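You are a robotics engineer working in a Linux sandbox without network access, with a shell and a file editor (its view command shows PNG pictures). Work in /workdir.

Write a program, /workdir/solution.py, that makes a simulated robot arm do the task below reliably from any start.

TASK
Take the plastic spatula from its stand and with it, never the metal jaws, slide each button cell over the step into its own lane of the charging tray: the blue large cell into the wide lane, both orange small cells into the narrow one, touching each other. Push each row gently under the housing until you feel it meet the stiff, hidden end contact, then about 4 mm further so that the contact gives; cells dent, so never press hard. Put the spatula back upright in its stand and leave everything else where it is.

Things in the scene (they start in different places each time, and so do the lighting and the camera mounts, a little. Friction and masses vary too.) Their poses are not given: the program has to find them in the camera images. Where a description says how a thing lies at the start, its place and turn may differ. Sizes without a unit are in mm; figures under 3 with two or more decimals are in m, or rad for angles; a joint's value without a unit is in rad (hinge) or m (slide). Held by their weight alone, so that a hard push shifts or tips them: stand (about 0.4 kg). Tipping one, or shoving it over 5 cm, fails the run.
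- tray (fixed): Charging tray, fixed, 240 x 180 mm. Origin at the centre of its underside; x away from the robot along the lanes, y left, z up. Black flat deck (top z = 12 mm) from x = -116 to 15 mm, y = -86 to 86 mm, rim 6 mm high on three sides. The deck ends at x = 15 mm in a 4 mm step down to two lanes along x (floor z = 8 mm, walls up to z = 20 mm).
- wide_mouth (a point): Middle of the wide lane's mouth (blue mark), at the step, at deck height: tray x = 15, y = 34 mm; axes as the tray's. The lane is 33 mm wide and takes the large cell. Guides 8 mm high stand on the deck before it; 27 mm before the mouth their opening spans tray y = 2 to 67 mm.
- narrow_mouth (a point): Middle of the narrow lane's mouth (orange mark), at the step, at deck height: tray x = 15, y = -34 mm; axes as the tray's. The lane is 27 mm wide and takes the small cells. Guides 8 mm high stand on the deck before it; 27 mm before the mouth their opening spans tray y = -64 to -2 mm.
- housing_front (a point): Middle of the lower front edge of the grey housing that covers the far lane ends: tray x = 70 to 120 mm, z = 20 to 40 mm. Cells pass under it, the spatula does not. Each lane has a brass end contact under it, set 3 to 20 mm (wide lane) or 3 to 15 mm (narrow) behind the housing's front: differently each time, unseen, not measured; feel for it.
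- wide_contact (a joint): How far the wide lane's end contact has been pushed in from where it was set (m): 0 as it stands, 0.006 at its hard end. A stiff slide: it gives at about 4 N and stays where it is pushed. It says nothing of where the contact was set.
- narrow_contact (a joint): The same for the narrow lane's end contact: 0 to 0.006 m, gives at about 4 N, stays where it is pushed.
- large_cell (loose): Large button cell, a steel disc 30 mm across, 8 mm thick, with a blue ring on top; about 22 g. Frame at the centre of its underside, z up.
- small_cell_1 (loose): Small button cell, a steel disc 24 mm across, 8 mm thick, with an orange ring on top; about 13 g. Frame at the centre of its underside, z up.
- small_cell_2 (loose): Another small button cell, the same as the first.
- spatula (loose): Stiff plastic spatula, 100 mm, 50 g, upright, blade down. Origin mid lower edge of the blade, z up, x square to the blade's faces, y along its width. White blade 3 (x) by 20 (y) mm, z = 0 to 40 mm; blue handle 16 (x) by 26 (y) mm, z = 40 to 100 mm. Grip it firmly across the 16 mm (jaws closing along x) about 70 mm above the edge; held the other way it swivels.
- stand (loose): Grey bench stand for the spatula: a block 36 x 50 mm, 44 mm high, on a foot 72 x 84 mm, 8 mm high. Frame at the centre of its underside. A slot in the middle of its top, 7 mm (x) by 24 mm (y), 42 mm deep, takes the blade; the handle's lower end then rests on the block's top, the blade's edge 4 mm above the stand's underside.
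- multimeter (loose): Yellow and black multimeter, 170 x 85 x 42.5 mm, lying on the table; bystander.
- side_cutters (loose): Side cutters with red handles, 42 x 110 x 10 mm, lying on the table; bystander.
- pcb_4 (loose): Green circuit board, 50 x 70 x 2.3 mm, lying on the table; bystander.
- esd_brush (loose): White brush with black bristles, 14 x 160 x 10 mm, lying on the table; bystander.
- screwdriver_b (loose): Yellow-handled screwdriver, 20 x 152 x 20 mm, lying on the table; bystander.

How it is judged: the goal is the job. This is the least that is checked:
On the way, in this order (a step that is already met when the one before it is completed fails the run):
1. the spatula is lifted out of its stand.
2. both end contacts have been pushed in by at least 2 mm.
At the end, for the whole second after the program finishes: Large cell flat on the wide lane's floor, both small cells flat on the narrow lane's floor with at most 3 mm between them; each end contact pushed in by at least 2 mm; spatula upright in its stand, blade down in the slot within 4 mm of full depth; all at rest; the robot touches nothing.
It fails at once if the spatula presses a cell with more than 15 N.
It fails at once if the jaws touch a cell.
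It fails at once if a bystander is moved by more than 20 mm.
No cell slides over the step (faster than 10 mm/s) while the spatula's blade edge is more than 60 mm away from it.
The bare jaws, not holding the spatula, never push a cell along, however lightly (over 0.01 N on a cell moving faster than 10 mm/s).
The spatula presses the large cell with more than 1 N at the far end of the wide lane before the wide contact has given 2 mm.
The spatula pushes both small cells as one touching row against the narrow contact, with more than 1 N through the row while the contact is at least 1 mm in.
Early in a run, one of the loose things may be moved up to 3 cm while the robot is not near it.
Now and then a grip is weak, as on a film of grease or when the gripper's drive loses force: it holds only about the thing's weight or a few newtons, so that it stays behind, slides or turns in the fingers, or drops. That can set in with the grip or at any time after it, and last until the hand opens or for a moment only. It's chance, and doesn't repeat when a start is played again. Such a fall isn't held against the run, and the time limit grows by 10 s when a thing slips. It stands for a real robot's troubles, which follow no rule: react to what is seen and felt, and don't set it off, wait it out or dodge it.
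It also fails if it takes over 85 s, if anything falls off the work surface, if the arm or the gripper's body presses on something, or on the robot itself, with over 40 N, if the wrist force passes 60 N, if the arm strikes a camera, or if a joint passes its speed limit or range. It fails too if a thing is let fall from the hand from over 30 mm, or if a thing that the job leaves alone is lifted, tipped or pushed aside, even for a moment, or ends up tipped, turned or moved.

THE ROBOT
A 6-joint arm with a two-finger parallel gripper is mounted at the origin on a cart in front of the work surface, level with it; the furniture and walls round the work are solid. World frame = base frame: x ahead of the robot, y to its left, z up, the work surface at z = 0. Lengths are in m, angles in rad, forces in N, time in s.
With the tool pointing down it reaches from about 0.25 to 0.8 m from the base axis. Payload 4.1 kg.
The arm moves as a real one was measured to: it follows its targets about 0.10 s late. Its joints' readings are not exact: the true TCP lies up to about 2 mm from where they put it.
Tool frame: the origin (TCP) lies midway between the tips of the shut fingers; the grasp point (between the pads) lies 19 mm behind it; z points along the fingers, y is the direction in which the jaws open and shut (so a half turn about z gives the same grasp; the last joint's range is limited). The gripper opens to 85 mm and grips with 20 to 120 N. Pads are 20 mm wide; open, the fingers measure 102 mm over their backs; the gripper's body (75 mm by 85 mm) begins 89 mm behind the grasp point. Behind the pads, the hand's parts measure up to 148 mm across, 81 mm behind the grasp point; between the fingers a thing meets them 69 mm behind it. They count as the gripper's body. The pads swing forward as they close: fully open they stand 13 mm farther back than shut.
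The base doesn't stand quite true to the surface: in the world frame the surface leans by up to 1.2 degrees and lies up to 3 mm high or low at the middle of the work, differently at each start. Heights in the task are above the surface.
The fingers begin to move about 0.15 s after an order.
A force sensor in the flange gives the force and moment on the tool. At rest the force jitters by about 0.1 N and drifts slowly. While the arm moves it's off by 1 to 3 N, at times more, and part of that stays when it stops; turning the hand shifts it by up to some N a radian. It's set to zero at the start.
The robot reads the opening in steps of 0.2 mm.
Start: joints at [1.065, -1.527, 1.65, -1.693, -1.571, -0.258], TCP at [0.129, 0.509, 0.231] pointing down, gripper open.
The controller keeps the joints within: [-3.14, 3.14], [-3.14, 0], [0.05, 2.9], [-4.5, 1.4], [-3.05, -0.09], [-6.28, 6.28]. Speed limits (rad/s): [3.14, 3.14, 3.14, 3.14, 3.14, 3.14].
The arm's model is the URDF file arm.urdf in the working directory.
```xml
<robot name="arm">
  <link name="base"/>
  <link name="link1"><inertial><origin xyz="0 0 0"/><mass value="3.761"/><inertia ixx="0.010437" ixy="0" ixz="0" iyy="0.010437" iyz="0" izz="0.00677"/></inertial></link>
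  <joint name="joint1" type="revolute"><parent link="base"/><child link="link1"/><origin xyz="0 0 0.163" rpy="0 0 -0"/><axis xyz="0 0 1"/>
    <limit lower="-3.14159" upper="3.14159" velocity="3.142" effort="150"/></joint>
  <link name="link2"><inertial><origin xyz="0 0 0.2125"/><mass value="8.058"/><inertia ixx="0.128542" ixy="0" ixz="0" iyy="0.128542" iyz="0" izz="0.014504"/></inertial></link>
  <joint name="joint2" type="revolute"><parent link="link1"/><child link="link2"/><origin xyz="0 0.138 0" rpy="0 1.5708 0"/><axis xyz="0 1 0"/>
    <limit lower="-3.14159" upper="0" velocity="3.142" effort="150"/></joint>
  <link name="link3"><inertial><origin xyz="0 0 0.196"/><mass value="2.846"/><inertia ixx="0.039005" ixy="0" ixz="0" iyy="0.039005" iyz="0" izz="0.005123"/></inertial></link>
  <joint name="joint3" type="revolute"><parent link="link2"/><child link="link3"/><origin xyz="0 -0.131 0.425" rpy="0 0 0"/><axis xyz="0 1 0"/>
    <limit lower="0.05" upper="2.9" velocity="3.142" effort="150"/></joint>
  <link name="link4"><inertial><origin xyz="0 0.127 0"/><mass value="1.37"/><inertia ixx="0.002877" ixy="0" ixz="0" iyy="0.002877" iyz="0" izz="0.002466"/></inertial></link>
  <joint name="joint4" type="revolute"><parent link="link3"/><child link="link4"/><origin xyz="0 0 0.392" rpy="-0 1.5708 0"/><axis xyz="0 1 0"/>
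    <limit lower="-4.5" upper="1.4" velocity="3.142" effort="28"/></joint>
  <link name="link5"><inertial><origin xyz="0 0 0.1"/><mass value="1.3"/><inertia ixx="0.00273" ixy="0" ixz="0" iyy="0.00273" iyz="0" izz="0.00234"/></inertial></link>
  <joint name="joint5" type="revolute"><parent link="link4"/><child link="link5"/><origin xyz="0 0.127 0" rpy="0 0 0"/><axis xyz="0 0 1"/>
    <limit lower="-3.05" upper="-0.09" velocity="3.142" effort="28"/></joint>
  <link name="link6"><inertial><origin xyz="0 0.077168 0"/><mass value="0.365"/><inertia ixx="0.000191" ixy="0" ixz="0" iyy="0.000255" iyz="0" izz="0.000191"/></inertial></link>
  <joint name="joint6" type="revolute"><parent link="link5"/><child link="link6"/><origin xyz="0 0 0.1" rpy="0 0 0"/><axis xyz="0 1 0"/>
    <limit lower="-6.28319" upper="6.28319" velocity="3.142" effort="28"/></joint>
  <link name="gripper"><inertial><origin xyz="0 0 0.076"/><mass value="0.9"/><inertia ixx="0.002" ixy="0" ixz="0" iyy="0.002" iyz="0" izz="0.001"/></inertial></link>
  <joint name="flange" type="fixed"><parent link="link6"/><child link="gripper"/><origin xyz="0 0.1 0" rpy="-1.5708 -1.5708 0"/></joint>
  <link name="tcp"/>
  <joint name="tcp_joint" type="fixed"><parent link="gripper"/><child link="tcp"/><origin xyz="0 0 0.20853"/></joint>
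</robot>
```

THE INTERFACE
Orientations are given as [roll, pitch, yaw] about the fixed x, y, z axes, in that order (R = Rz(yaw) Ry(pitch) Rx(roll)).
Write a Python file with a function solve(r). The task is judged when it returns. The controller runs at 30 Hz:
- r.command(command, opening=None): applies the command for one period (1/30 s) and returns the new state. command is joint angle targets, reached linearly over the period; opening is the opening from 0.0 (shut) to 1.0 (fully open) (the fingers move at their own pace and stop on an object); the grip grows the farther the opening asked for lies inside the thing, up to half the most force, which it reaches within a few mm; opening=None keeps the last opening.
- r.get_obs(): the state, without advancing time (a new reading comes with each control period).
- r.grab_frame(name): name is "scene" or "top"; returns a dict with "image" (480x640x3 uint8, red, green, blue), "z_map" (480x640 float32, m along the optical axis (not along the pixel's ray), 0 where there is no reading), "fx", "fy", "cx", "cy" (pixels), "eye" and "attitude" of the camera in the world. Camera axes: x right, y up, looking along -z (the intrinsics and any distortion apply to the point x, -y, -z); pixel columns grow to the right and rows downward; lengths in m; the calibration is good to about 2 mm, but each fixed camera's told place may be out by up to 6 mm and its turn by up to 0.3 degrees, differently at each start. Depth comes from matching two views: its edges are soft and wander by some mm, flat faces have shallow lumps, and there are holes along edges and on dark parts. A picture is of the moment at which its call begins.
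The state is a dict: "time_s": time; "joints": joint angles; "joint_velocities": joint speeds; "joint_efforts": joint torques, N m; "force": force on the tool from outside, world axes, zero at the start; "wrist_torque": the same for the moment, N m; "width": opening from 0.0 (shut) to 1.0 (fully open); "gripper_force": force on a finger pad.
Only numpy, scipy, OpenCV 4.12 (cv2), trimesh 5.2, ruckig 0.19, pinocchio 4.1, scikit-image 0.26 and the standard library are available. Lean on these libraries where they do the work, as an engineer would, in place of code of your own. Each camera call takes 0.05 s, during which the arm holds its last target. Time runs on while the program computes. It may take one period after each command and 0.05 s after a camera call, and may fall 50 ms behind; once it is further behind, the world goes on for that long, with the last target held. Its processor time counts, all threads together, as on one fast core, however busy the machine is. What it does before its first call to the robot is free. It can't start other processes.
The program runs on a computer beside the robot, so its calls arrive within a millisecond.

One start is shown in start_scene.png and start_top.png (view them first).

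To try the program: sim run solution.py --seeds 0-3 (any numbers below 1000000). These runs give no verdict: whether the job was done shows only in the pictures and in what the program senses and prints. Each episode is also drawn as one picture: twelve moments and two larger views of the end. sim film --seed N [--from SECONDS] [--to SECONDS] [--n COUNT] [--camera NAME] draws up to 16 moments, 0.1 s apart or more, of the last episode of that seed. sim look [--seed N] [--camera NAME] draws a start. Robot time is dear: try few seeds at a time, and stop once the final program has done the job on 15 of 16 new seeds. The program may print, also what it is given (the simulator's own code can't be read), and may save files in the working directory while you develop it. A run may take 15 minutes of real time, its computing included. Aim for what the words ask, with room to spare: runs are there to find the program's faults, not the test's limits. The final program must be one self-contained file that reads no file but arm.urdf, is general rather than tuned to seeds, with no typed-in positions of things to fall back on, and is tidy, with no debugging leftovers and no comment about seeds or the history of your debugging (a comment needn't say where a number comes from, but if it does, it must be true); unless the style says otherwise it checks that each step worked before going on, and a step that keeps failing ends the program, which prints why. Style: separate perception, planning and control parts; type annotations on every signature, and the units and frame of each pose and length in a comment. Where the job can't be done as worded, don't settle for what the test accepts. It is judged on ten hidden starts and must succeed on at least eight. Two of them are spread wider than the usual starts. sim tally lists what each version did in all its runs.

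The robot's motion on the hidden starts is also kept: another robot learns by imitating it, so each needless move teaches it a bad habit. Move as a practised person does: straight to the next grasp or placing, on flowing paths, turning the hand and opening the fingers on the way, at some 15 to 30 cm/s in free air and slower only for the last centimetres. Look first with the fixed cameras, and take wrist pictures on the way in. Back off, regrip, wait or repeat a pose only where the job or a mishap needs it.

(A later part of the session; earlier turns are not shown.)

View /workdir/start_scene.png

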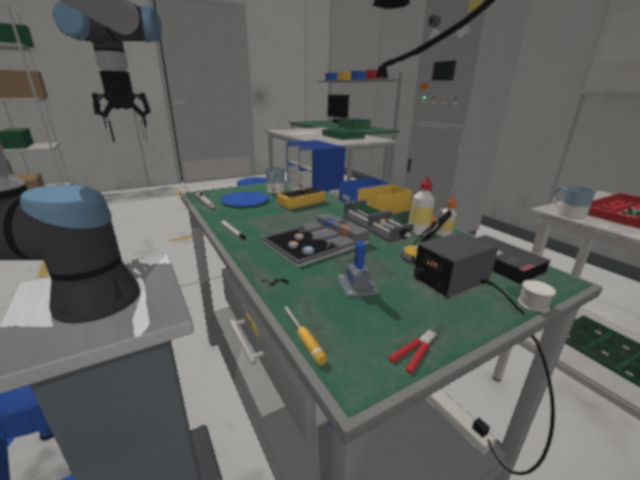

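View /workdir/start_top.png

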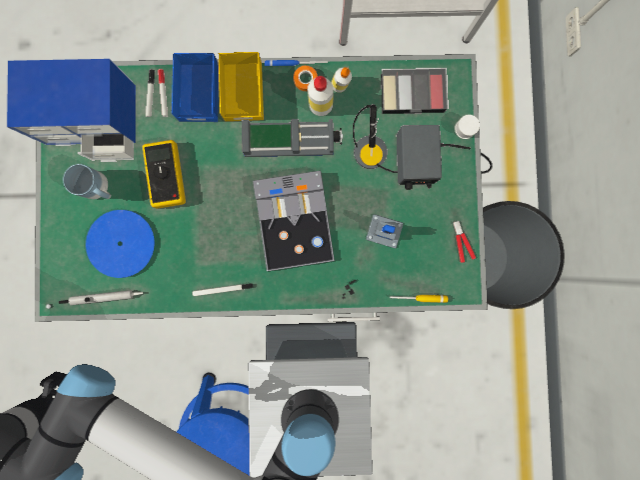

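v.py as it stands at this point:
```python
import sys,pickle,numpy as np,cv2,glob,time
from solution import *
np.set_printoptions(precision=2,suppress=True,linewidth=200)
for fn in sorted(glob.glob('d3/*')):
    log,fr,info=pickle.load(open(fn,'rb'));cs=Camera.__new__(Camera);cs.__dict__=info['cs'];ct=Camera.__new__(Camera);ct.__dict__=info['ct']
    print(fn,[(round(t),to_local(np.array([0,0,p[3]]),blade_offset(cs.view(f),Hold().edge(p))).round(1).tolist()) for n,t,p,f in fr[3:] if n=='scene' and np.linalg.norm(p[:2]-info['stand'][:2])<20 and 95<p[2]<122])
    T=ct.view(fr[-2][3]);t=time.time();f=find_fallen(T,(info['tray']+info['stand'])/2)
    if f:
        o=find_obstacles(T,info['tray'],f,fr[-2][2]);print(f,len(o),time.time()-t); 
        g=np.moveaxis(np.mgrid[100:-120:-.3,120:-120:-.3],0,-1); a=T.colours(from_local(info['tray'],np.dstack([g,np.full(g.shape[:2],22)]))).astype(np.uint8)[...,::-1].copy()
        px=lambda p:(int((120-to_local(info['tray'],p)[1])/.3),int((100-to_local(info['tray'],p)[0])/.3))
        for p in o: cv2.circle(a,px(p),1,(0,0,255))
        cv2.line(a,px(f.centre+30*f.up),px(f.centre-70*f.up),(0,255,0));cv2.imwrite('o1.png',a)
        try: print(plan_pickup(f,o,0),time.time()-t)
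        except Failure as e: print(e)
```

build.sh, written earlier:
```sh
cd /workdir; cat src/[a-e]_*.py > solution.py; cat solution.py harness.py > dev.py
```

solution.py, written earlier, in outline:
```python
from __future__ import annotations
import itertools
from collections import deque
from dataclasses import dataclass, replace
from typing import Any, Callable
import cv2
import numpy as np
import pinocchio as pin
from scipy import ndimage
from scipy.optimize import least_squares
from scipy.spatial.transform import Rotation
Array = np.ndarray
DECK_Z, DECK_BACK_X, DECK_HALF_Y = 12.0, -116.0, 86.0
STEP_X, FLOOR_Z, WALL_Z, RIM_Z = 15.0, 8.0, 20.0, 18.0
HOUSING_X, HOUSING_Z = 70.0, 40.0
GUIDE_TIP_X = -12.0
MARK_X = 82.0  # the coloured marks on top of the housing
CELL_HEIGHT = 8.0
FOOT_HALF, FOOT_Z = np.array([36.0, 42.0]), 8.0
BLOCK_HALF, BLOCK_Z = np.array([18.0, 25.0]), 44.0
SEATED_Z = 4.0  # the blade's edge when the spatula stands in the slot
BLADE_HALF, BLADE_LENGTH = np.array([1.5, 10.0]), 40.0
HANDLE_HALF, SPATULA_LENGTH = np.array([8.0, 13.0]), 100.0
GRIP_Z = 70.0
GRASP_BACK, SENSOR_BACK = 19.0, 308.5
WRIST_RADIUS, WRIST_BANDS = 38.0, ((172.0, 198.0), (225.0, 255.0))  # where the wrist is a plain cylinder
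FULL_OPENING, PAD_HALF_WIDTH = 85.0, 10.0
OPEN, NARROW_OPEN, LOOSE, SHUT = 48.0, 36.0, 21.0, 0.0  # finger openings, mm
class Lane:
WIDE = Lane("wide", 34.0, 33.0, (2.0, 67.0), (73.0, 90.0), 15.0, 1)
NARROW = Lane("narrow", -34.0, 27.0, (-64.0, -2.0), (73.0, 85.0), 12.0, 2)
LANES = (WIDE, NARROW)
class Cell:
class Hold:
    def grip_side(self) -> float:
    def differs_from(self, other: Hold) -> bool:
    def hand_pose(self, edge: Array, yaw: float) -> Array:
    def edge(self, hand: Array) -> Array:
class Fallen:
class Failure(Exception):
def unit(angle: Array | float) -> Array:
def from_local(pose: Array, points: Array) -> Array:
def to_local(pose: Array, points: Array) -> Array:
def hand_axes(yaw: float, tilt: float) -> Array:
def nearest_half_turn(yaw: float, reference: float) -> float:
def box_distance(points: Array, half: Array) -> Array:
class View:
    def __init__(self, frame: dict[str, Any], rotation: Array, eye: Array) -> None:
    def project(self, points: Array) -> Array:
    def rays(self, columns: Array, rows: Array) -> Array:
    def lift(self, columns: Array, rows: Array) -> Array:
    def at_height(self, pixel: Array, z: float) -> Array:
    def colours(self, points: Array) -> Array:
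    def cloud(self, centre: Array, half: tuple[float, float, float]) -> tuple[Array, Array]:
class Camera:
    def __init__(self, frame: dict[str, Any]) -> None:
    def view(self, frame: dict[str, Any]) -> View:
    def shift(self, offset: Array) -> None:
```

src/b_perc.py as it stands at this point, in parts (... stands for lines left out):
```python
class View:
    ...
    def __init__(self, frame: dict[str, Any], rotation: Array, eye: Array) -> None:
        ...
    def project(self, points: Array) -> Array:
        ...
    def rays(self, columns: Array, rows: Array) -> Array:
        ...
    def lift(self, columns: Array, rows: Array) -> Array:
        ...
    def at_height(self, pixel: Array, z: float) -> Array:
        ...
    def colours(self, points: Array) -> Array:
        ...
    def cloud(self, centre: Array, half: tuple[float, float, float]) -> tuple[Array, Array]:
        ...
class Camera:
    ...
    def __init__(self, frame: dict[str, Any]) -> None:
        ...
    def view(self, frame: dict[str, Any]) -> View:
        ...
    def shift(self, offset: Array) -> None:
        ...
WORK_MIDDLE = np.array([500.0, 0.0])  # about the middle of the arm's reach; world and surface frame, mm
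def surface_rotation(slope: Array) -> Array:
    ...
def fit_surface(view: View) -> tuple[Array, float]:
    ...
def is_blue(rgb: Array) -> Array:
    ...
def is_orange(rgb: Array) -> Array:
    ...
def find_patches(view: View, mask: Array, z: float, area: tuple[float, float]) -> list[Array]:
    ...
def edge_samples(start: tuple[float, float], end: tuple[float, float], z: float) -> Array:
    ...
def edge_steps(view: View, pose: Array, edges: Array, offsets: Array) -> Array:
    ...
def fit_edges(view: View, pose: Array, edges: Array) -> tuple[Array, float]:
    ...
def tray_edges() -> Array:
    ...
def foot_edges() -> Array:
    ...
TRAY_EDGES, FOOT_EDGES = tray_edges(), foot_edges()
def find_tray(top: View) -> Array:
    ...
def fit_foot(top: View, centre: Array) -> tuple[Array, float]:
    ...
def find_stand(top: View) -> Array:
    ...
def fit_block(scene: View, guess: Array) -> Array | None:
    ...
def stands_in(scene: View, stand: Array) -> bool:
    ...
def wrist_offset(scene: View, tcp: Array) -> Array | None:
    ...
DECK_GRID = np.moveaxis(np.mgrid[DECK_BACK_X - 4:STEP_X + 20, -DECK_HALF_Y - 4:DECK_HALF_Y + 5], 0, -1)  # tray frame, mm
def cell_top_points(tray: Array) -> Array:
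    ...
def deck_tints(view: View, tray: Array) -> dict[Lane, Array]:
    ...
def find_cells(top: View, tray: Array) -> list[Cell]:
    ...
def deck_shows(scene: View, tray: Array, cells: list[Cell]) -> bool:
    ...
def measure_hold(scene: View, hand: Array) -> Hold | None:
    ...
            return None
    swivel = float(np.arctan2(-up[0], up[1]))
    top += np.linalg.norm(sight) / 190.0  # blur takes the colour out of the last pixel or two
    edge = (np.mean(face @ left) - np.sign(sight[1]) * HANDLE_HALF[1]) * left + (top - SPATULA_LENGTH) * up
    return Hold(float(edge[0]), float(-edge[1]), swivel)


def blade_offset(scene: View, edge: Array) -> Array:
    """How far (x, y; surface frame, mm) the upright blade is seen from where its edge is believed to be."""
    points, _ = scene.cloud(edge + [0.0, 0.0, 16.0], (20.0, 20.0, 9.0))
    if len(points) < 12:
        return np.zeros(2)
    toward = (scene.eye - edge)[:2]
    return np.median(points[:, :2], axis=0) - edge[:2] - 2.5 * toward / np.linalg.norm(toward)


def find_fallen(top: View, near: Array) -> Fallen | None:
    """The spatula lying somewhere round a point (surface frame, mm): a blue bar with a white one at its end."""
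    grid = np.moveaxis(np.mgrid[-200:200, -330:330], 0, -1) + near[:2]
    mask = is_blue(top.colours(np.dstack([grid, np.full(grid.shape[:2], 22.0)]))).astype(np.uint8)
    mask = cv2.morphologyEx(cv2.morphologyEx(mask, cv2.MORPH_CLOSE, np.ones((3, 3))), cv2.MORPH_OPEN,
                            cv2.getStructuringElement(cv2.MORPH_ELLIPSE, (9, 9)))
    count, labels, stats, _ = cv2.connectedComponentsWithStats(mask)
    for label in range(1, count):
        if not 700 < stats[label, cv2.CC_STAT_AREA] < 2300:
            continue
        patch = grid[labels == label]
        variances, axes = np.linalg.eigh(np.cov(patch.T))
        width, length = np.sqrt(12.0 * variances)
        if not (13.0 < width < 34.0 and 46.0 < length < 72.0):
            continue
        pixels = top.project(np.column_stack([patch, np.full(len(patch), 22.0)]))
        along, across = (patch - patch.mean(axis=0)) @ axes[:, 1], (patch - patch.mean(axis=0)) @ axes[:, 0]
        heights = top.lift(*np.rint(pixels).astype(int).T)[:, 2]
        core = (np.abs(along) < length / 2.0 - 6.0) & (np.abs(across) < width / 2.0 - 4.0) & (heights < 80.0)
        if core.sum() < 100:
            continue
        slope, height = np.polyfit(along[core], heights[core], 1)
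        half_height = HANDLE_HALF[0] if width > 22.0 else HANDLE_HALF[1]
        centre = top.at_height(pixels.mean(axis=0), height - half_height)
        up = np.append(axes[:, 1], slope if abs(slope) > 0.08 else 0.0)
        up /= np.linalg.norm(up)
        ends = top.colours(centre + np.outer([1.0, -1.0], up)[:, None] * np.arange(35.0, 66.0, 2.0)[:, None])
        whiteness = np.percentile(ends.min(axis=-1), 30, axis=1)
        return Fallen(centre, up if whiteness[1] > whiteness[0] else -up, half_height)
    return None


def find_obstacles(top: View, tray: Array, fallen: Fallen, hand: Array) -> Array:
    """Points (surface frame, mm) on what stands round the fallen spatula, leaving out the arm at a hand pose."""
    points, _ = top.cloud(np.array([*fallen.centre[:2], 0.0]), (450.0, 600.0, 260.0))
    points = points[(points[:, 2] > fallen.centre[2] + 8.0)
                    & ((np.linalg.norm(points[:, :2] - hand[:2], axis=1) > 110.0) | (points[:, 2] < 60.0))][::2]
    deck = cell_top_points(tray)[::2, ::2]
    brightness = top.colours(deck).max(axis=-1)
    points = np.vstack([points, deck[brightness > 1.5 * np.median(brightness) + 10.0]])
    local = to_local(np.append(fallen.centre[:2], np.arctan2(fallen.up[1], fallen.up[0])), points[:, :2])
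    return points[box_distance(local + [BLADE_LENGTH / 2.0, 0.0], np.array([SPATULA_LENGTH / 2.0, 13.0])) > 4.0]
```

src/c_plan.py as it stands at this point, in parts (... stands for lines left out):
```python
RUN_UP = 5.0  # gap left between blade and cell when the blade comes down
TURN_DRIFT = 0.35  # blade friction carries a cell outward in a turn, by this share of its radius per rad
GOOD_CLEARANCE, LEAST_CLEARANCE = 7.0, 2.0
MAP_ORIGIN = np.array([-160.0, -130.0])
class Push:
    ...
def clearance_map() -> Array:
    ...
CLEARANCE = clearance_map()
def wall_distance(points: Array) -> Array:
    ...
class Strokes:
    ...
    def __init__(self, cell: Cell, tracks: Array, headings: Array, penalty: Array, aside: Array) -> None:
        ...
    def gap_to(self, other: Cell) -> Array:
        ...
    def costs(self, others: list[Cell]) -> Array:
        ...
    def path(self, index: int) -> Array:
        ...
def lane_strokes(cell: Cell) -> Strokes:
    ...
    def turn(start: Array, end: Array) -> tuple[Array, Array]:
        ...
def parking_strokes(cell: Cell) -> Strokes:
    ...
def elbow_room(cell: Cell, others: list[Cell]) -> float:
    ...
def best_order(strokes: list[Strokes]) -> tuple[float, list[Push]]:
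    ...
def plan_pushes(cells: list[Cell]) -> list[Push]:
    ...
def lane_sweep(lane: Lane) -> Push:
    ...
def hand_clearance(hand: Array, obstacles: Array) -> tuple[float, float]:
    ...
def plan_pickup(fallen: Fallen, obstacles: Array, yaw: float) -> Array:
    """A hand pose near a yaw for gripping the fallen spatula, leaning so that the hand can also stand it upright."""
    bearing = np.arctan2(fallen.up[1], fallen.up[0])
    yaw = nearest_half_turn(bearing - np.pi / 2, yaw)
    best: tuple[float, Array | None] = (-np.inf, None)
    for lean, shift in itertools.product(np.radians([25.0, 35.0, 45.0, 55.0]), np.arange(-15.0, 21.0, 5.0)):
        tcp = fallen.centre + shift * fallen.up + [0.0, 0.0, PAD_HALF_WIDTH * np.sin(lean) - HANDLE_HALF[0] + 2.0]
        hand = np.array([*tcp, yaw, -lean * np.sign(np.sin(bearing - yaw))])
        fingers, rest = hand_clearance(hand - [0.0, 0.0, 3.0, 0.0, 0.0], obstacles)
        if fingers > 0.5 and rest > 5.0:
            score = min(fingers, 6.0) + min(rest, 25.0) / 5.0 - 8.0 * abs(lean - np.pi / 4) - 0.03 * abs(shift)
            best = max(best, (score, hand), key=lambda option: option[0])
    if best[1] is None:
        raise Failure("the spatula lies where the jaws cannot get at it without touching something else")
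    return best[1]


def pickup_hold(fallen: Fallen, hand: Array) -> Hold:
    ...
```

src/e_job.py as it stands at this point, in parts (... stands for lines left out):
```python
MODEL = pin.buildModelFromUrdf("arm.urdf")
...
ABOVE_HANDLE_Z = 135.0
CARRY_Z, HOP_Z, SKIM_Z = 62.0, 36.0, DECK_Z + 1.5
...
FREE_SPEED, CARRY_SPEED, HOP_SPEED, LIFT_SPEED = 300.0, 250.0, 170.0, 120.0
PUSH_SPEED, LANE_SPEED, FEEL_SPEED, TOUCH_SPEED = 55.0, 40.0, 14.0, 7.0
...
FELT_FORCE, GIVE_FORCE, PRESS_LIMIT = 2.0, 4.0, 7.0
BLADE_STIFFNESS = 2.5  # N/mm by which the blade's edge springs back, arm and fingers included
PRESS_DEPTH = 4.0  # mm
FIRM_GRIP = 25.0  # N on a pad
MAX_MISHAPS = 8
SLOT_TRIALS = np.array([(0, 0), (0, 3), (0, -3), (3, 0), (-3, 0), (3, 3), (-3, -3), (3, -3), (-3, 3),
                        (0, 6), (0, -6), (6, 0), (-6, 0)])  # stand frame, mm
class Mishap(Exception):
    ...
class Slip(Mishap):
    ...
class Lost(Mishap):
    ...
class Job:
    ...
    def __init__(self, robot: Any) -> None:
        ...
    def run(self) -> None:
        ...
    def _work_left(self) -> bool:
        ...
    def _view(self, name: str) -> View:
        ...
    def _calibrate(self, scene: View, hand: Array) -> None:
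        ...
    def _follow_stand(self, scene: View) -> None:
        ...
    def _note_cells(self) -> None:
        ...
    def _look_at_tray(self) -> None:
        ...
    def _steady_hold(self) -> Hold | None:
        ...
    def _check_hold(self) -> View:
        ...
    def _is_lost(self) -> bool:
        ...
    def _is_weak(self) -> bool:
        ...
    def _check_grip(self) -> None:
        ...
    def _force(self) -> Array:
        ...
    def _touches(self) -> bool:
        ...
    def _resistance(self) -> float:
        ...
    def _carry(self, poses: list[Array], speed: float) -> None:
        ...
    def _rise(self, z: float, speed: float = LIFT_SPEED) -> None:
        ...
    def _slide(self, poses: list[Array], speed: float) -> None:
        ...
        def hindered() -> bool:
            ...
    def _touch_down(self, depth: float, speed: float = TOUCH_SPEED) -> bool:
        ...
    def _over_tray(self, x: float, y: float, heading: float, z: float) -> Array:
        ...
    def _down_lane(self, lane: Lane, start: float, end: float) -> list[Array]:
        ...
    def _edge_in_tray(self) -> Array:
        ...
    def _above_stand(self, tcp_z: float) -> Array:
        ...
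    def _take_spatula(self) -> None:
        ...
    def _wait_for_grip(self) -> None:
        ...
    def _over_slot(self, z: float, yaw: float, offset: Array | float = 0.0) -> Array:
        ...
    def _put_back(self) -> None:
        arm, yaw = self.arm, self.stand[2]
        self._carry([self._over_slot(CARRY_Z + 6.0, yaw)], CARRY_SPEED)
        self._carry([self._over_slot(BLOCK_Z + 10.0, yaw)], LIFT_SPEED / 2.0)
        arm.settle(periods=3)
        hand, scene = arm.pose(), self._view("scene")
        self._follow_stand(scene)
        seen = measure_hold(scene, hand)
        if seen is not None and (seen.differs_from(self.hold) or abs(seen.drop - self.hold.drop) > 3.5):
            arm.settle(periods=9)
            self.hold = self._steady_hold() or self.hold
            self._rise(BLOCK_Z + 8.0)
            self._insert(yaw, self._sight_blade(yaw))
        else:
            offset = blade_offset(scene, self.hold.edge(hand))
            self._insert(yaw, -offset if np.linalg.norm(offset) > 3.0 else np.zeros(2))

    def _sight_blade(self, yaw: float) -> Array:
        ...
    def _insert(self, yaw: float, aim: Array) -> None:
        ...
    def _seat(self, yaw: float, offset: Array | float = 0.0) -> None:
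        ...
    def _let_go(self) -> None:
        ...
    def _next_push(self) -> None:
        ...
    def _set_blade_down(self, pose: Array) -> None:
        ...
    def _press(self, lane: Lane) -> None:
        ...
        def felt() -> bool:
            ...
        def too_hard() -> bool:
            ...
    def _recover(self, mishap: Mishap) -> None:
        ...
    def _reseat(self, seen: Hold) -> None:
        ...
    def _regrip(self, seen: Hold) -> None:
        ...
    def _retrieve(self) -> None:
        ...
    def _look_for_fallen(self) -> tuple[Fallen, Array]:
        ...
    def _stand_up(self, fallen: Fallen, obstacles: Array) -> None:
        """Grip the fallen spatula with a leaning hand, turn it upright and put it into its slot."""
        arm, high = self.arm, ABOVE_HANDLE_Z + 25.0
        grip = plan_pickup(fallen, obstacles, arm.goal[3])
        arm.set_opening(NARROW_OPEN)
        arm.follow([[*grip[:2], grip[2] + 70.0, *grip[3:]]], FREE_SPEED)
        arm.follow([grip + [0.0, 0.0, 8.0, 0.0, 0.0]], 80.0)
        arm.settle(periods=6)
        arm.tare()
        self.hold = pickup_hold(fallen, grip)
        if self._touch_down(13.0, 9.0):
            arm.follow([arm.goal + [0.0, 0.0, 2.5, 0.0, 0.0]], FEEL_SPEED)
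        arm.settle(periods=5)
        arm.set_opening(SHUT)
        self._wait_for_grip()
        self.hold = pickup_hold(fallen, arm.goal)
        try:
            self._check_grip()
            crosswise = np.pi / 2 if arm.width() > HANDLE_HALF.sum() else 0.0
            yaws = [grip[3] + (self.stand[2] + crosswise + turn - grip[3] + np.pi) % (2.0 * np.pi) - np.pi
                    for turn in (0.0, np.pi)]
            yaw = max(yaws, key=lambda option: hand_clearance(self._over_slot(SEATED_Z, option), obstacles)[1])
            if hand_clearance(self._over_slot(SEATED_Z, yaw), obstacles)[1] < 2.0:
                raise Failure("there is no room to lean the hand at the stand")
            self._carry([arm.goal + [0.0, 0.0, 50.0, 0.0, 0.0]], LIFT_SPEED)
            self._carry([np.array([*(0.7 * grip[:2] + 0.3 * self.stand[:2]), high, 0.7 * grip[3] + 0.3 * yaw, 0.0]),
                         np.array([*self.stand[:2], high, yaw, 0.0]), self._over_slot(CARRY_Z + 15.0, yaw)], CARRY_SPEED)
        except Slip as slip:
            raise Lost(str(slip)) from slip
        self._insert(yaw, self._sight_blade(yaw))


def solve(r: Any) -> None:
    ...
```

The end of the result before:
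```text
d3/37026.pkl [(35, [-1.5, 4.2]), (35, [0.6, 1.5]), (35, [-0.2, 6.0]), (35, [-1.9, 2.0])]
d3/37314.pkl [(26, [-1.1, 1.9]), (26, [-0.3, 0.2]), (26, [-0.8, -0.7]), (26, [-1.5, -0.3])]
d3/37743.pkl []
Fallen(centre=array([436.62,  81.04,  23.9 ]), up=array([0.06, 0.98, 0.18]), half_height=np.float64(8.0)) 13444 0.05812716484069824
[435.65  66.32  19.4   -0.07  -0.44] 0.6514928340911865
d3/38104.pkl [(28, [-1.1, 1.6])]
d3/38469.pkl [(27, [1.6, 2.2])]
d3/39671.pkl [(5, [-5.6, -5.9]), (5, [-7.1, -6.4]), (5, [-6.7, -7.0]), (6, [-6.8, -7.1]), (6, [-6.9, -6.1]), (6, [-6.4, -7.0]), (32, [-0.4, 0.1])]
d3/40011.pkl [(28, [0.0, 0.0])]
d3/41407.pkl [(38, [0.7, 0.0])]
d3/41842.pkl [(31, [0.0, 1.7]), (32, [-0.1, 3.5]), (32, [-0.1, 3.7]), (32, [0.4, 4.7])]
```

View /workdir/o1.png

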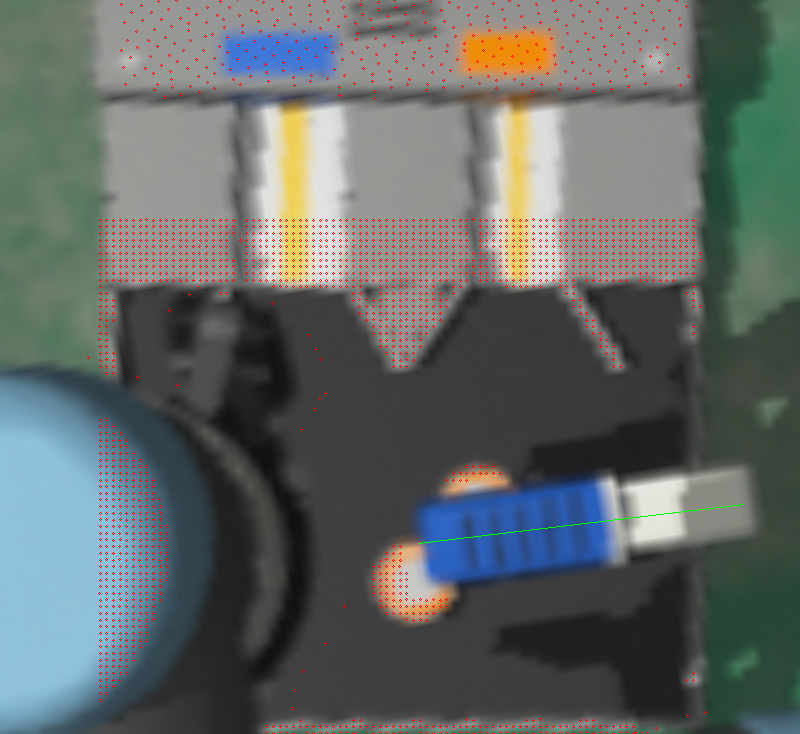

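```bash
cd /workdir; python - <<'E'
p='src/b_perc.py';s=open(p).read()
a=s.index("def find_obstacles")
s=s[:a]+'''def find_obstacles(top: View, tray: Array, fallen: Fallen, hand: Array) -> Array:
    """Points (surface frame, mm) on what stands round the fallen spatula, leaving out the arm at a hand pose."""
    def beside(points: Array, margin: float) -> Array:
        local = to_local(np.append(fallen.centre[:2], np.arctan2(fallen.up[1], fallen.up[0])), points[:, :2])
        half = np.array([SPATULA_LENGTH / 2.0, HANDLE_HALF.sum() - fallen.half_height])
        return points[box_distance(local + [BLADE_LENGTH / 2.0, 0.0], half) > margin]

    tall, _ = top.cloud(np.array([*fallen.centre[:2], 0.0]), (450.0, 600.0, 260.0))
    tall = tall[(tall[:, 2] > fallen.centre[2] + 9.0) & (np.linalg.norm(tall[:, :2] - hand[:2], axis=1) > 110.0)]
    deck = cell_top_points(tray)[::2, ::2]
    rgb = top.colours(deck)
    pale = (rgb.max(axis=-1) > 1.5 * np.median(rgb.max(axis=-1)) + 10.0) & ~is_blue(rgb)
    return np.vstack([beside(tall[::3], 6.0), beside(deck[pale], 1.5)])

'''
s=s.replace("        return Fallen(centre, up if whiteness[1] > whiteness[0] else -up, half_height)","""        up = up if whiteness[1] > whiteness[0] else -up
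        return Fallen(centre - 2.0 * up, up, half_height)  # the handle's lowest few mm are white""")
open(p,'w').write(s)
p='src/c_plan.py';s=open(p).read()
s=s.replace("np.arange(-15.0, 21.0, 5.0)","np.arange(-20.0, 21.0, 5.0)").replace("hand - [0.0, 0.0, 3.0, 0.0, 0.0], obstacles","hand - [0.0, 0.0, 4.0, 0.0, 0.0], obstacles")
open(p,'w').write(s)
p='src/e_job.py';s=open(p).read()
s=s.replace("if self._touch_down(13.0, 9.0):","if self._touch_down(10.0, 9.0):")
s=s.replace('''            self._rise(BLOCK_Z + 8.0)
            self._insert(yaw, self._sight_blade(yaw))
        else:
            offset = blade_offset(scene, self.hold.edge(hand))
            self._insert(yaw, -offset if np.linalg.norm(offset) > 3.0 else np.zeros(2))
''','''            self._rise(BLOCK_Z + 8.0)
        self._insert(yaw, np.zeros(2) if self.hold == Hold() else self._sight_blade(yaw))
''')
open(p,'w').write(s)
E
cat > fault.txt <<'E'
{39671:(5.5,.5,19,True),41842:(5.7,.5,19,True),37743:(5.9,.5,19,True),37026:(26.2,.5,19,True)}
E
sh build.sh; sim run dev.py --seeds 0-3
```

```text
seed 0: ran (31.17 s, 0.09 s of it while the program computed)
  peaks (forces smoothed over 0.04 s; joint_speed as a share of its limit): {'wrist_N': 7.34, 'joint_speed': 0.49}
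  printed:
    tray [535.1 192.2 -12.6] stand [ 489.1 -143.3    7.6] cells [-51.3  45.9] [-58.4   2.5] [-81.5 -46.6]
    FAULT (5.5, 0.5, 19, True)
    6.3 s: the spatula has left the fingers
    STOPPED the blade does not find the slot
    [] deck None min grip 0.0
    5s:1/49/1
    d3/39671.pkl
seed 1: ran (35.55 s)
  peaks (forces smoothed over 0.04 s; joint_speed as a share of its limit): {'wrist_N': 13.22, 'joint_speed': 0.56}
  printed:
    tray [498.7 137.4  11.3] stand [ 446.3 -229.    -0.7] cells [-79.8 -45.7] [-50.8  -1. ] [-53.4  51.6]
    5.1 s: the grip has gone weak
    FAULT (5.7, 0.5, 19, True)
    DONE
    stand moved [0. 0. 0.] cells moved [0. 0. 0.]
    ['wide: gives at 47.9 by 4.0 Fmax 4.3', 'narrow: gives at 29.9 by 4.1 Fmax 4.3'] deck -1.2473899154954253 min grip 0.0
    5s:1/90/-0 5s:1/89/1 5s:1/89/0 8s:1/50/0 10s:-2/49/-1 15s:1/47/4 16s:- 22s:-0/45/4 23s:-3/49/-1 29s:-1/50/4 31s:0/50/0
    d3/41842.pkl
seed 2: ran (52.17 s, 0.22 s of it while the program computed)
  peaks (forces smoothed over 0.04 s; joint_speed as a share of its limit): {'wrist_N': 7.52, 'joint_speed': 0.71}
  printed:
    tray [505.  107.  -10.6] stand [ 454.9 -202.2   17.9] cells [-60.3  46.8] [-73.2  -5.8] [-48.  -42.7]
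    FAULT (5.9, 0.5, 19, True)
    6.7 s: the spatula has left the fingers
    DONE
    stand moved [ 0. -0.  0.] cells moved [0. 0. 0.]
    ['wide: gives at 52.5 by 4.0 Fmax 4.2', 'narrow: gives at 33.6 by 4.1 Fmax 4.4'] deck -0.7882131807030035 min grip 0.0
    5s:1/48/-1 24s:0/50/-2 26s:1/50/4 28s:-0/52/-1 29s:-1/47/1 35s:-1/49/-2 36s:-2/50/1 39s:-2/48/-0 40s:-2/51/-1 46s:-1/51/1 47s:1/51/-2
    d3/37743.pkl
seed 3: ran (43.2 s, 0.07 s of it while the program computed)
  peaks (forces smoothed over 0.04 s; joint_speed as a share of its limit): {'wrist_N': 7.38, 'joint_speed': 0.62}
  printed:
    tray [468.5 146.    1.9] stand [ 432.  -187.    -9.2] cells [-53.6 -46.7] [-45.3  49.7] [-62.7  -4.4]
    FAULT (26.2, 0.5, 19, True)
    27.0 s: the spatula has left the fingers
    DONE
    stand moved [0. 0. 0.] cells moved [0. 0. 0.]
    ['narrow: gives at 31.2 by 4.1 Fmax 4.3', 'wide: gives at 45.1 by 4.0 Fmax 4.2'] deck 1.2523325665978575 min grip 0.0
    5s:1/50/0 7s:-1/53/4 11s:0/51/2 12s:-2/52/2 18s:0/54/-2 19s:- 25s:1/53/3 27s:-
    d3/37026.pkl
seed 0 drawn, picture: /workdir/pics/film_30_0.png
seed 1 drawn, picture: /workdir/pics/film_30_1.png
seed 2 drawn, picture: /workdir/pics/film_30_2.png
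seed 3 drawn, picture: /workdir/pics/film_30_3.png
4 run
```

```bash
cd /workdir; sim film --seed 0 --from 9 --to 20 --n 16 --camera scene; cat > v.py <<'E'
import sys,pickle,numpy as np,cv2,glob,time
from solution import *
np.set_printoptions(precision=2,suppress=True,linewidth=200)
log,fr,info=pickle.load(open('d3/41842.pkl','rb'))
for s,p in log:
    if 4.1<s['time_s']<7: print(round(s['time_s'],2),p[2].round(1),round(s['width']*85,1),round(s['gripper_force'],1),s['force'][2].round(1),end=' | ')
log,fr,info=pickle.load(open('d3/39671.pkl','rb'));cs=Camera.__new__(Camera);cs.__dict__=info['cs'];ct=Camera.__new__(Camera);ct.__dict__=info['ct']
print()
for s,p in log[300::12]: print(round(s['time_s'],2),to_local(info['stand'],p[:3]),p[3:],round(s['width']*85,1),s['force'].round(1))
ims=[]
for n,t,p,f in fr[4:]:
    print(n,t)
    if n=='top':
        T=ct.view(f);x=find_fallen(T,(info['tray']+info['stand'])/2);print(x)
        if x: u,v=T.project(x.centre).astype(int);ims.append(cv2.resize(T.image[v-50:v+50,u-50:u+50,::-1],(500,500),interpolation=cv2.INTER_CUBIC))
    elif t>12:
        S=cs.view(f);u,v=S.project(np.append(info['stand'][:2],70)).astype(int);ims.append(cv2.resize(S.image[v-50:v+50,u-50:u+50,::-1],(500,500),interpolation=cv2.INTER_CUBIC))
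cv2.imwrite('o1.png',np.hstack(ims))
E
python v.py
```

View /workdir/o1.png

View /workdir/pics/film_30_2.png

```text
picture: /workdir/pics/part_1_0.png
4.12 58.4 47.9 0.0 -0.1 | 4.15 57.0 47.9 0.0 -0.1 | 4.23 56.1 39.6 0.0 0.1 | 4.27 55.1 34.7 0.0 0.1 | 4.3 55.0 29.7 0.0 0.2 | 4.33 55.0 24.6 0.0 0.2 | 4.37 55.0 19.7 0.0 0.3 | 4.4 55.0 15.0 32.2 13.0 | 4.43 55.0 14.3 60.4 2.7 | 4.47 55.2 14.3 60.4 2.6 | 4.5 55.2 14.3 60.4 3.0 | 4.53 55.2 14.3 60.3 2.0 | 4.57 55.2 14.3 60.2 0.6 | 4.6 55.2 14.3 60.1 -0.7 | 4.63 55.3 14.3 60.1 -0.9 | 4.67 55.7 15.4 21.9 -1.2 | 4.7 56.5 15.6 8.1 -1.7 | 4.73 57.7 15.8 2.9 -0.9 | 4.77 59.6 15.8 2.3 -1.0 | 4.8 62.0 15.8 2.0 -0.7 | 4.83 64.9 15.8 1.9 -0.6 | 4.87 68.3 15.8 1.7 -0.8 | 4.9 71.9 15.8 1.5 -0.5 | 4.93 75.7 15.8 1.4 -0.6 | 4.97 79.4 15.8 1.3 -0.5 | 5.0 83.3 15.8 1.1 -0.1 | 5.03 87.2 15.8 1.6 -0.1 | 5.07 91.0 15.8 1.8 -0.4 | 5.1 94.8 15.8 1.9 1.5 | 5.13 98.4 15.8 1.9 4.0 | 5.17 99.6 15.8 2.0 0.2 | 5.2 98.2 15.8 2.1 -0.6 | 5.23 96.6 15.8 2.2 -0.2 | 5.27 95.7 15.8 2.2 -0.1 | 5.45 95.2 15.8 2.2 0.4 | 5.48 94.9 15.8 2.2 0.2 | 5.52 94.9 15.8 2.2 0.3 | 5.55 94.9 15.8 2.2 0.1 | 5.58 94.9 15.8 2.2 0.1 | 5.62 95.0 15.8 2.2 -0.1 | 5.65 95.2 15.8 2.0 -0.5 | 5.68 95.6 15.8 1.9 -0.2 | 5.72 95.9 15.8 1.9 -0.3 | 5.75 96.4 15.8 1.9 -0.1 | 5.78 96.8 15.8 1.9 -0.2 | 5.82 97.0 15.8 1.9 -0.2 | 5.85 97.2 15.8 1.9 0.2 | 5.88 97.2 16.9 0.0 -0.0 | 5.92 97.1 18.8 0.0 -0.1 | 5.95 96.9 19.0 0.0 -0.2 | 5.98 96.7 19.0 0.0 0.1 | 6.02 96.4 19.0 0.0 -0.1 | 6.05 96.1 19.0 0.0 0.2 | 6.08 95.8 19.0 0.0 0.4 | 6.12 95.5 19.0 0.0 0.1 | 6.15 95.2 19.0 0.0 0.1 | 6.18 94.9 19.0 0.0 0.2 | 6.22 94.6 19.0 0.0 0.3 | 6.25 94.3 19.0 0.0 0.4 | 6.28 94.0 19.0 0.0 -0.2 | 6.32 93.7 19.0 0.0 -0.2 | 6.35 93.4 19.0 0.0 -0.2 | 6.38 93.2 19.0 0.0 -0.0 | 6.42 92.8 17.5 0.0 0.3 | 6.45 92.5 13.5 32.3 16.0 | 6.48 92.4 11.3 61.3 14.8 | 6.52 92.7 11.3 60.9 10.5 | 6.55 92.7 11.3 60.6 6.5 | 6.63 92.8 11.3 60.4 5.1 | 6.67 92.8 15.0 15.7 -0.0 | 6.7 92.6 19.7 0.0 0.1 | 6.73 92.5 24.6 0.0 0.3 | 6.77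 92.5 29.5 0.0 0.4 | 6.8 92.4 34.7 0.0 -0.1 | 6.83 92.4 39.6 0.0 0.2 | 6.87 92.2 44.5 0.0 0.5 | 6.9 91.8 47.7 0.0 0.5 | 6.93 91.0 47.9 0.0 0.8 | 6.97 89.7 47.9 0.0 1.5 | 
10.47 [ 13.15 156.42 106.61] [-0.05 -0.64] 36.0 [-0.6 -1.2 -2.3]
10.88 [ 28.44 218.09  77.69] [-0.02 -0.78] 36.0 [-1.6 -1.7 -3.2]
11.28 [ 28.48 218.2   46.85] [-0.02 -0.79] 36.0 [-2.1 -1.6 -3. ]
11.68 [ 28.44 218.18  29.47] [-0.02 -0.79] 36.0 [-1.4 -1.9 -2.9]
12.07 [ 28.47 218.18  26.32] [-0.02 -0.79] 36.0 [-1.1 -1.3 -3.2]
12.47 [ 28.49 218.18  22.79] [-0.02 -0.79] 36.0 [-1.5 -1.3 -2.6]
12.88 [ 28.48 218.19  19.81] [-0.02 -0.79] 36.0 [-1.2 -1.2 -3. ]
13.28 [ 28.46 218.21  19.9 ] [-0.02 -0.79] 20.1 [-1.  -1.6 -3.2]
13.68 [ 28.32 218.17  22.64] [-0.02 -0.79] 13.5 [-1.2 -1.3 -4.6]
14.07 [ 28.18 217.42  63.06] [-0.03 -0.77] 13.5 [-1.5  0.2 -3.9]
14.47 [ 25.11 192.44 104.9 ] [-0.37 -0.48] 13.5 [ 0.8 -0.3 -2.5]
14.88 [ 21.15 162.57 145.76] [-0.78 -0.12] 13.5 [ 2.3 -2.1 -1.7]
15.28 [ 15.43 118.25 160.03] [-1.39 -0.  ] 13.5 [ 4.2 -3.4 -1. ]
15.68 [  8.71  66.26 159.99] [-2.1 -0. ] 13.5 [ 4.4 -7.  -0.7]
16.07 [  1.98  14.6  159.91] [-2.81  0.  ] 13.5 [  1.4 -10.4  -0. ]
16.48 [ -0.05  -0.34 152.08] [-3.01  0.26] 13.5 [-0.  -9.1  1.2]
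16.88 [  0.1   -0.69 141.65] [-3.01  0.62] 13.5 [ 0.3 -8.9  3.2]
17.27 [ -0.1   -0.49 118.8 ] [-3.01  0.78] 13.5 [ 0.2 -8.6  2.8]
17.77 [ -0.12  -0.52 114.59] [-3.01  0.79] 13.5 [-0.3 -8.2  3.4]
18.18 [ -0.8   -0.09 105.06] [-3.01  0.79] 13.5 [-1.8 -5.1 12. ]
18.57 [ -0.84   0.63 107.44] [-3.01  0.79] 13.5 [-0.2 -8.6  3.6]
18.98 [ -0.65   2.79 103.75] [-3.01  0.79] 13.5 [-1.2 -7.3  8.5]
19.38 [ -0.72   1.45 107.19] [-3.01  0.79] 13.5 [-0.7 -8.4  2.3]
19.77 [ -0.67  -3.12 105.57] [-3.01  0.79] 13.5 [-0.9 -7.4  6.3]
20.18 [  0.86  -1.35 108.22] [-3.01  0.79] 13.5 [ 0.1 -8.6  3.5]
20.57 [  2.24  -0.15 105.18] [-3.01  0.79] 13.5 [ 0.1 -8.5  4.1]
20.98 [ -2.06   0.   107.86] [-3.01  0.79] 13.5 [ 1.1 -8.4  3.2]
21.38 [ -3.52  -0.02 105.32] [-3.01  0.79] 13.5 [ 0.6 -8.2  3.6]
21.77 [  1.1    2.43 107.44] [-3.01  0.79] 13.5 [-1.1 -8.3  3.3]
22.18 [  2.01   2.81 104.54] [-3.01  0.79] 13.5 [-1.2 -8.7  3.4]
22.57 [ -2.11  -1.29 107.84] [-3.01  0.79] 13.5 [ 1.1 -7.6  3.6]
22.98 [ -3.51  -2.94 105.9 ] [-3.01  0.79] 13.5 [ 0.8 -7.8  3.2]
23.38 [  1.11  -3.06 107.56] [-3.01  0.79] 13.5 [-1.4 -8.3  3.3]
23.77 [  1.93  -3.09 106.29] [-3.01  0.79] 13.5 [-0.3 -8.4  3.1]
24.18 [ -2.92   2.19 107.62] [-3.01  0.79] 13.5 [ 1.  -8.4  3.6]
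24.57 [ -3.73   3.04 100.89] [-3.01  0.79] 13.5 [ 0.9 -7.5  3.7]
24.98 [-3.7   3.02 88.23] [-3.01  0.79] 13.5 [ 1.1 -8.6  4.5]
25.38 [-3.75  3.04 87.25] [-3.01  0.79] 13.5 [-0.2 -7.7  2.6]
25.77 [ -3.66   3.06 101.91] [-3.01  0.79] 13.5 [-0.5 -7.3  2.9]
26.18 [ -0.92   5.86 105.96] [-3.01  0.79] 13.5 [-0.3 -8.6  2.8]
26.57 [-0.86  5.99 98.99] [-3.01  0.79] 13.5 [-0.1 -9.2  3.7]
26.98 [-0.74  5.69 83.81] [-3.01  0.79] 13.5 [ -0.1 -10.    3.1]
27.38 [-0.82  5.95 90.55] [-3.01  0.79] 13.5 [-0.2 -7.4  2.2]
27.77 [ -0.77   5.37 105.31] [-3.01  0.79] 13.5 [-0.5 -8.2  2.8]
28.18 [ -0.81  -5.34 106.96] [-3.01  0.79] 13.5 [-1.1 -5.6  8.9]
28.57 [ -0.17  -4.77 109.36] [-3.01  0.79] 13.5 [ 0.4 -8.8  3. ]
28.98 [  3.57  -1.64 109.05] [-3.01  0.79] 13.5 [-0.3 -8.2  3.1]
29.38 [ -2.59  -0.68 109.86] [-3.01  0.79] 13.5 [-0.4 -8.5  3. ]
29.77 [ -6.51  -0.07 105.64] [-3.01  0.79] 13.5 [ 0.2 -7.8  4.1]
scene 4.8667
scene 7.1833
top 9.0333
Fallen(centre=array([485.38,  85.92,  20.58]), up=array([0.02, 1.  , 0.  ]), half_height=np.float64(13.0))
scene 17.375
scene 17.375
top 29.775
None
scene 29.775
```

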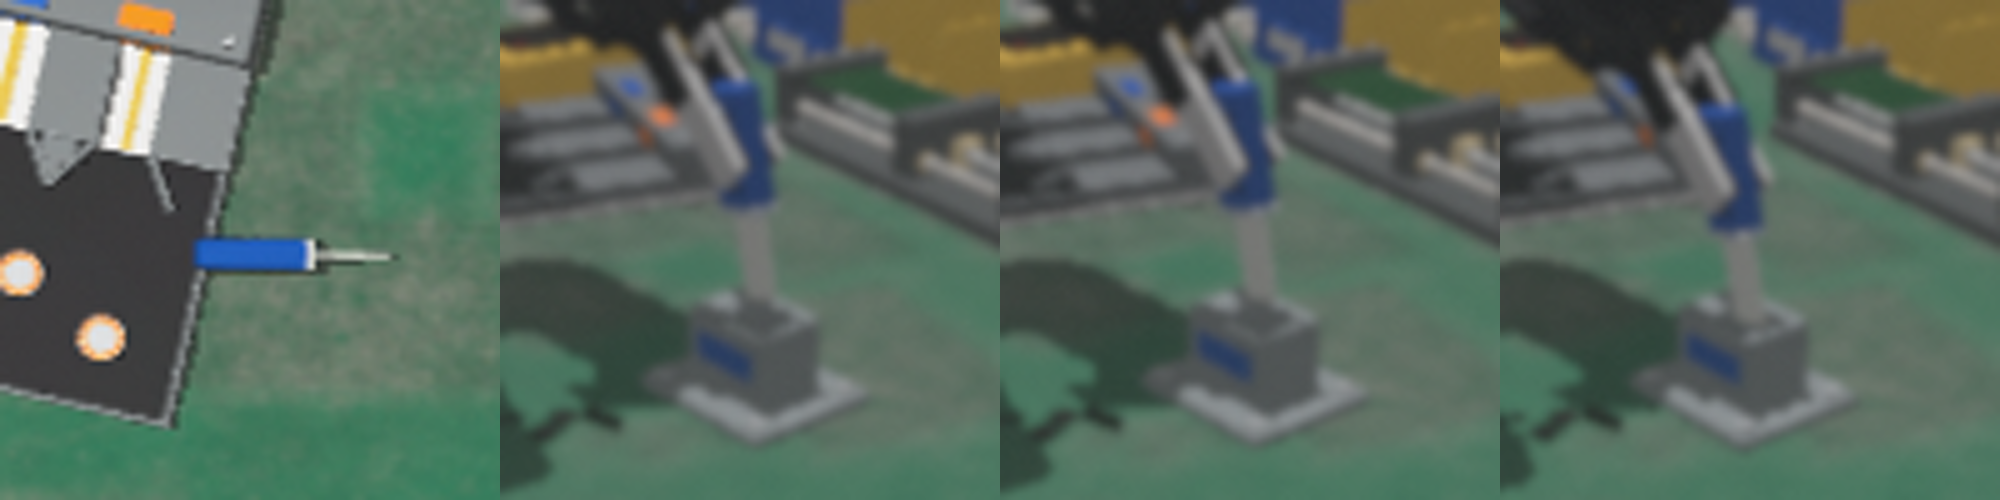

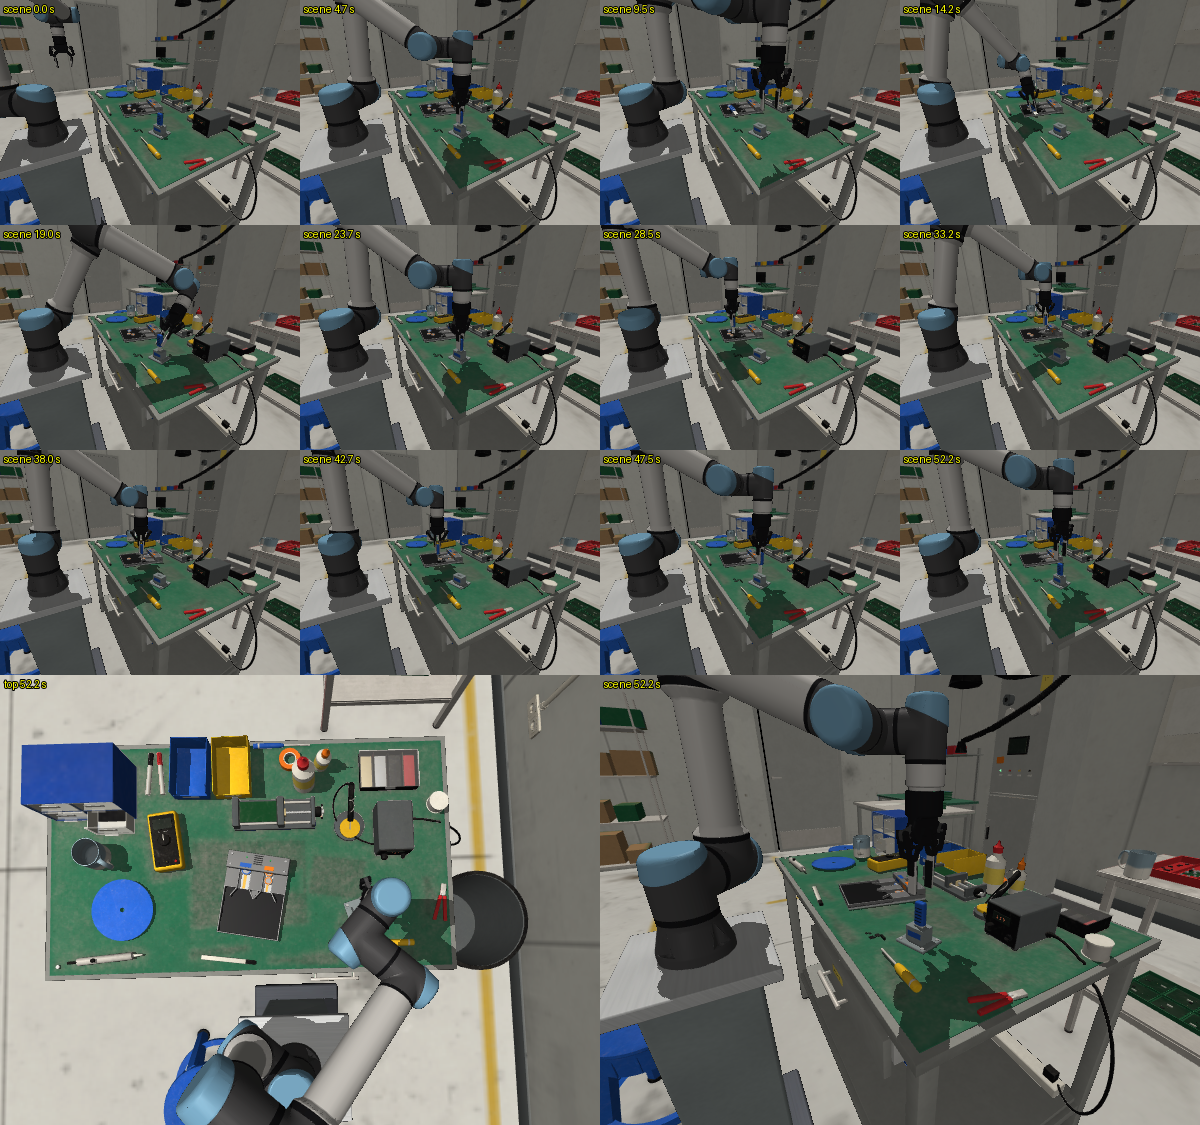

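```bash
cd /workdir; python - <<'E'
p='src/b_perc.py';s=open(p).read()
a=s.index("def blade_offset");b=s.index("def find_fallen")
s=s[:a]+'''def fit_upright(scenes: list[View], edge: Array, yaw: float) -> tuple[Array, Array]:
    """Correct a roughly upright spatula believed to be at a yaw with its edge at a point (surface frame, mm).

    Returns how far off the edge is (x, y; mm) and the spatula's lean (dx/dz, dy/dz), both in the surface frame.
    """
    clouds = [scene.cloud(edge + [0.0, 0.0, 50.0], (32.0, 32.0, 42.0)) for scene in scenes]
    points, rgb = (np.vstack(parts) for parts in zip(*clouds))
    points = points - edge
    handle = is_blue(rgb) & (points[:, 2] > BLADE_LENGTH + 6.0)
    used = handle | (points[:, 2] < BLADE_LENGTH - 10.0)
    if used.sum() < 40:
        return np.zeros(2), np.zeros(2)
    points, half = points[used], np.where(handle[used, None], HANDLE_HALF, BLADE_HALF)

    def gaps(guess: Array) -> Array:
        return box_distance(to_local(np.array([*guess[:2], yaw]), points[:, :2] - points[:, 2:] * guess[2:]), half)

    away = (edge - scenes[0].eye)[:2]
    start = np.median(points[:, :2], axis=0) + 8.0 * away / np.linalg.norm(away)
    fit = least_squares(gaps, [*start, 0.0, 0.0], loss="cauchy", f_scale=1.5, x_scale=[1.0, 1.0, 0.02, 0.02], ftol=1e-4)
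    return fit.x[:2], fit.x[2:]


'''+s[b:]
open(p,'w').write(s)
E
sh build.sh; cat > v.py <<'E'
import sys,pickle,numpy as np,cv2,glob,time
from solution import *
np.set_printoptions(precision=1,suppress=True,linewidth=200)
for fn in sorted(glob.glob('d3/*')):
    log,fr,info=pickle.load(open(fn,'rb'));cs=Camera.__new__(Camera);cs.__dict__=info['cs'];st=info['stand']
    for n,t,p,f in fr[3:]:
        if n=='scene' and np.linalg.norm(p[:2]-st[:2])<25 and 95<p[2]<130 and (t>15):
            e=Hold().edge(p) if abs(p[4])<.2 else np.append(st[:2],56)
            t0=time.time();o,l=fit_upright([cs.view(f)],e,st[2]);z=np.array([0,0,st[2]])
            print(fn,round(t),round(p[4],2),to_local(z,o),np.degrees(to_local(z,l)),round(time.time()-t0,3))
E
OMP_NUM_THREADS=1 python v.py
```

```text
d3/37026.pkl 27 -0.0 [0. 0.] [0. 0.] 0.004
d3/37026.pkl 38 -0.79 [0.4 0.9] [-0.7  2.9] 0.02
d3/37026.pkl 38 -0.79 [0.3 2.8] [-0.3  1. ] 0.005
d3/37314.pkl 26 -0.0 [-3.3  2. ] [-2.4 -1.5] 0.009
d3/37314.pkl 26 0.0 [-2.   0.6] [-2.9 -0.1] 0.007
d3/37314.pkl 26 0.0 [-3.8 -1.9] [-1.  2.] 0.009
d3/37314.pkl 26 0.0 [-1.3  0.4] [-5. -0.] 0.007
d3/37743.pkl 17 0.79 [ 6.8 -1.4] [-3.3  2.6] 0.007
d3/37743.pkl 17 0.79 [ 6.4 -0. ] [-3.5  1.2] 0.008
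d3/37743.pkl 47 -0.0 [ 0.5 -1.7] [-0.4  1.5] 0.005
d3/37743.pkl 51 -0.0 [-5.6 -5.4] [0.1 8.2] 0.005
d3/37743.pkl 51 -0.0 [-4.7 -3.3] [-5.5  0.2] 0.005
d3/38104.pkl 28 -0.0 [-1.2  2.8] [ 1.1 -1.7] 0.007
d3/38104.pkl 31 -0.0 [-12.1  -2.6] [21.2 -0.8] 0.005
d3/38104.pkl 31 -0.0 [-10.5  -4.7] [17.2  8. ] 0.006
d3/38469.pkl 27 -0.0 [ 0.7 -0.6] [0.5 0.4] 0.006
d3/38469.pkl 30 -0.0 [-5.8 -3.7] [6.8 3.3] 0.005
d3/38469.pkl 30 -0.0 [-6.3 -4.6] [8.4 4. ] 0.006
d3/39671.pkl 17 0.79 [-2.3 -3.8] [ 2.1 11.2] 0.007
d3/39671.pkl 17 0.79 [-1.2 -1.3] [1.2 9. ] 0.005
d3/39671.pkl 30 0.79 [-9.1 -3.1] [ 2.3 12.6] 0.005
d3/40011.pkl 28 -0.0 [2.3 0.7] [-0.1 -0.8] 0.007
d3/40011.pkl 31 -0.0 [-9.4 -1.1] [20.1 -5.4] 0.005
d3/40011.pkl 31 -0.0 [-9.7 -4.8] [20.9  3.4] 0.004
d3/41407.pkl 38 -0.0 [0.2 0.3] [-0.  -0.4] 0.005
d3/41407.pkl 41 -0.0 [-6.8 -2.5] [-1.4 -1.9] 0.005
d3/41407.pkl 41 -0.0 [-8.8 -2.8] [ 7.3 -1.8] 0.004
d3/41842.pkl 31 -0.0 [-1.1 -0.6] [1.2 0.2] 0.015
d3/41842.pkl 34 -0.0 [-8.4 -3.8] [9.7 3.2] 0.007
d3/41842.pkl 34 -0.0 [-6.  -4.8] [2.1 6.6] 0.007
```

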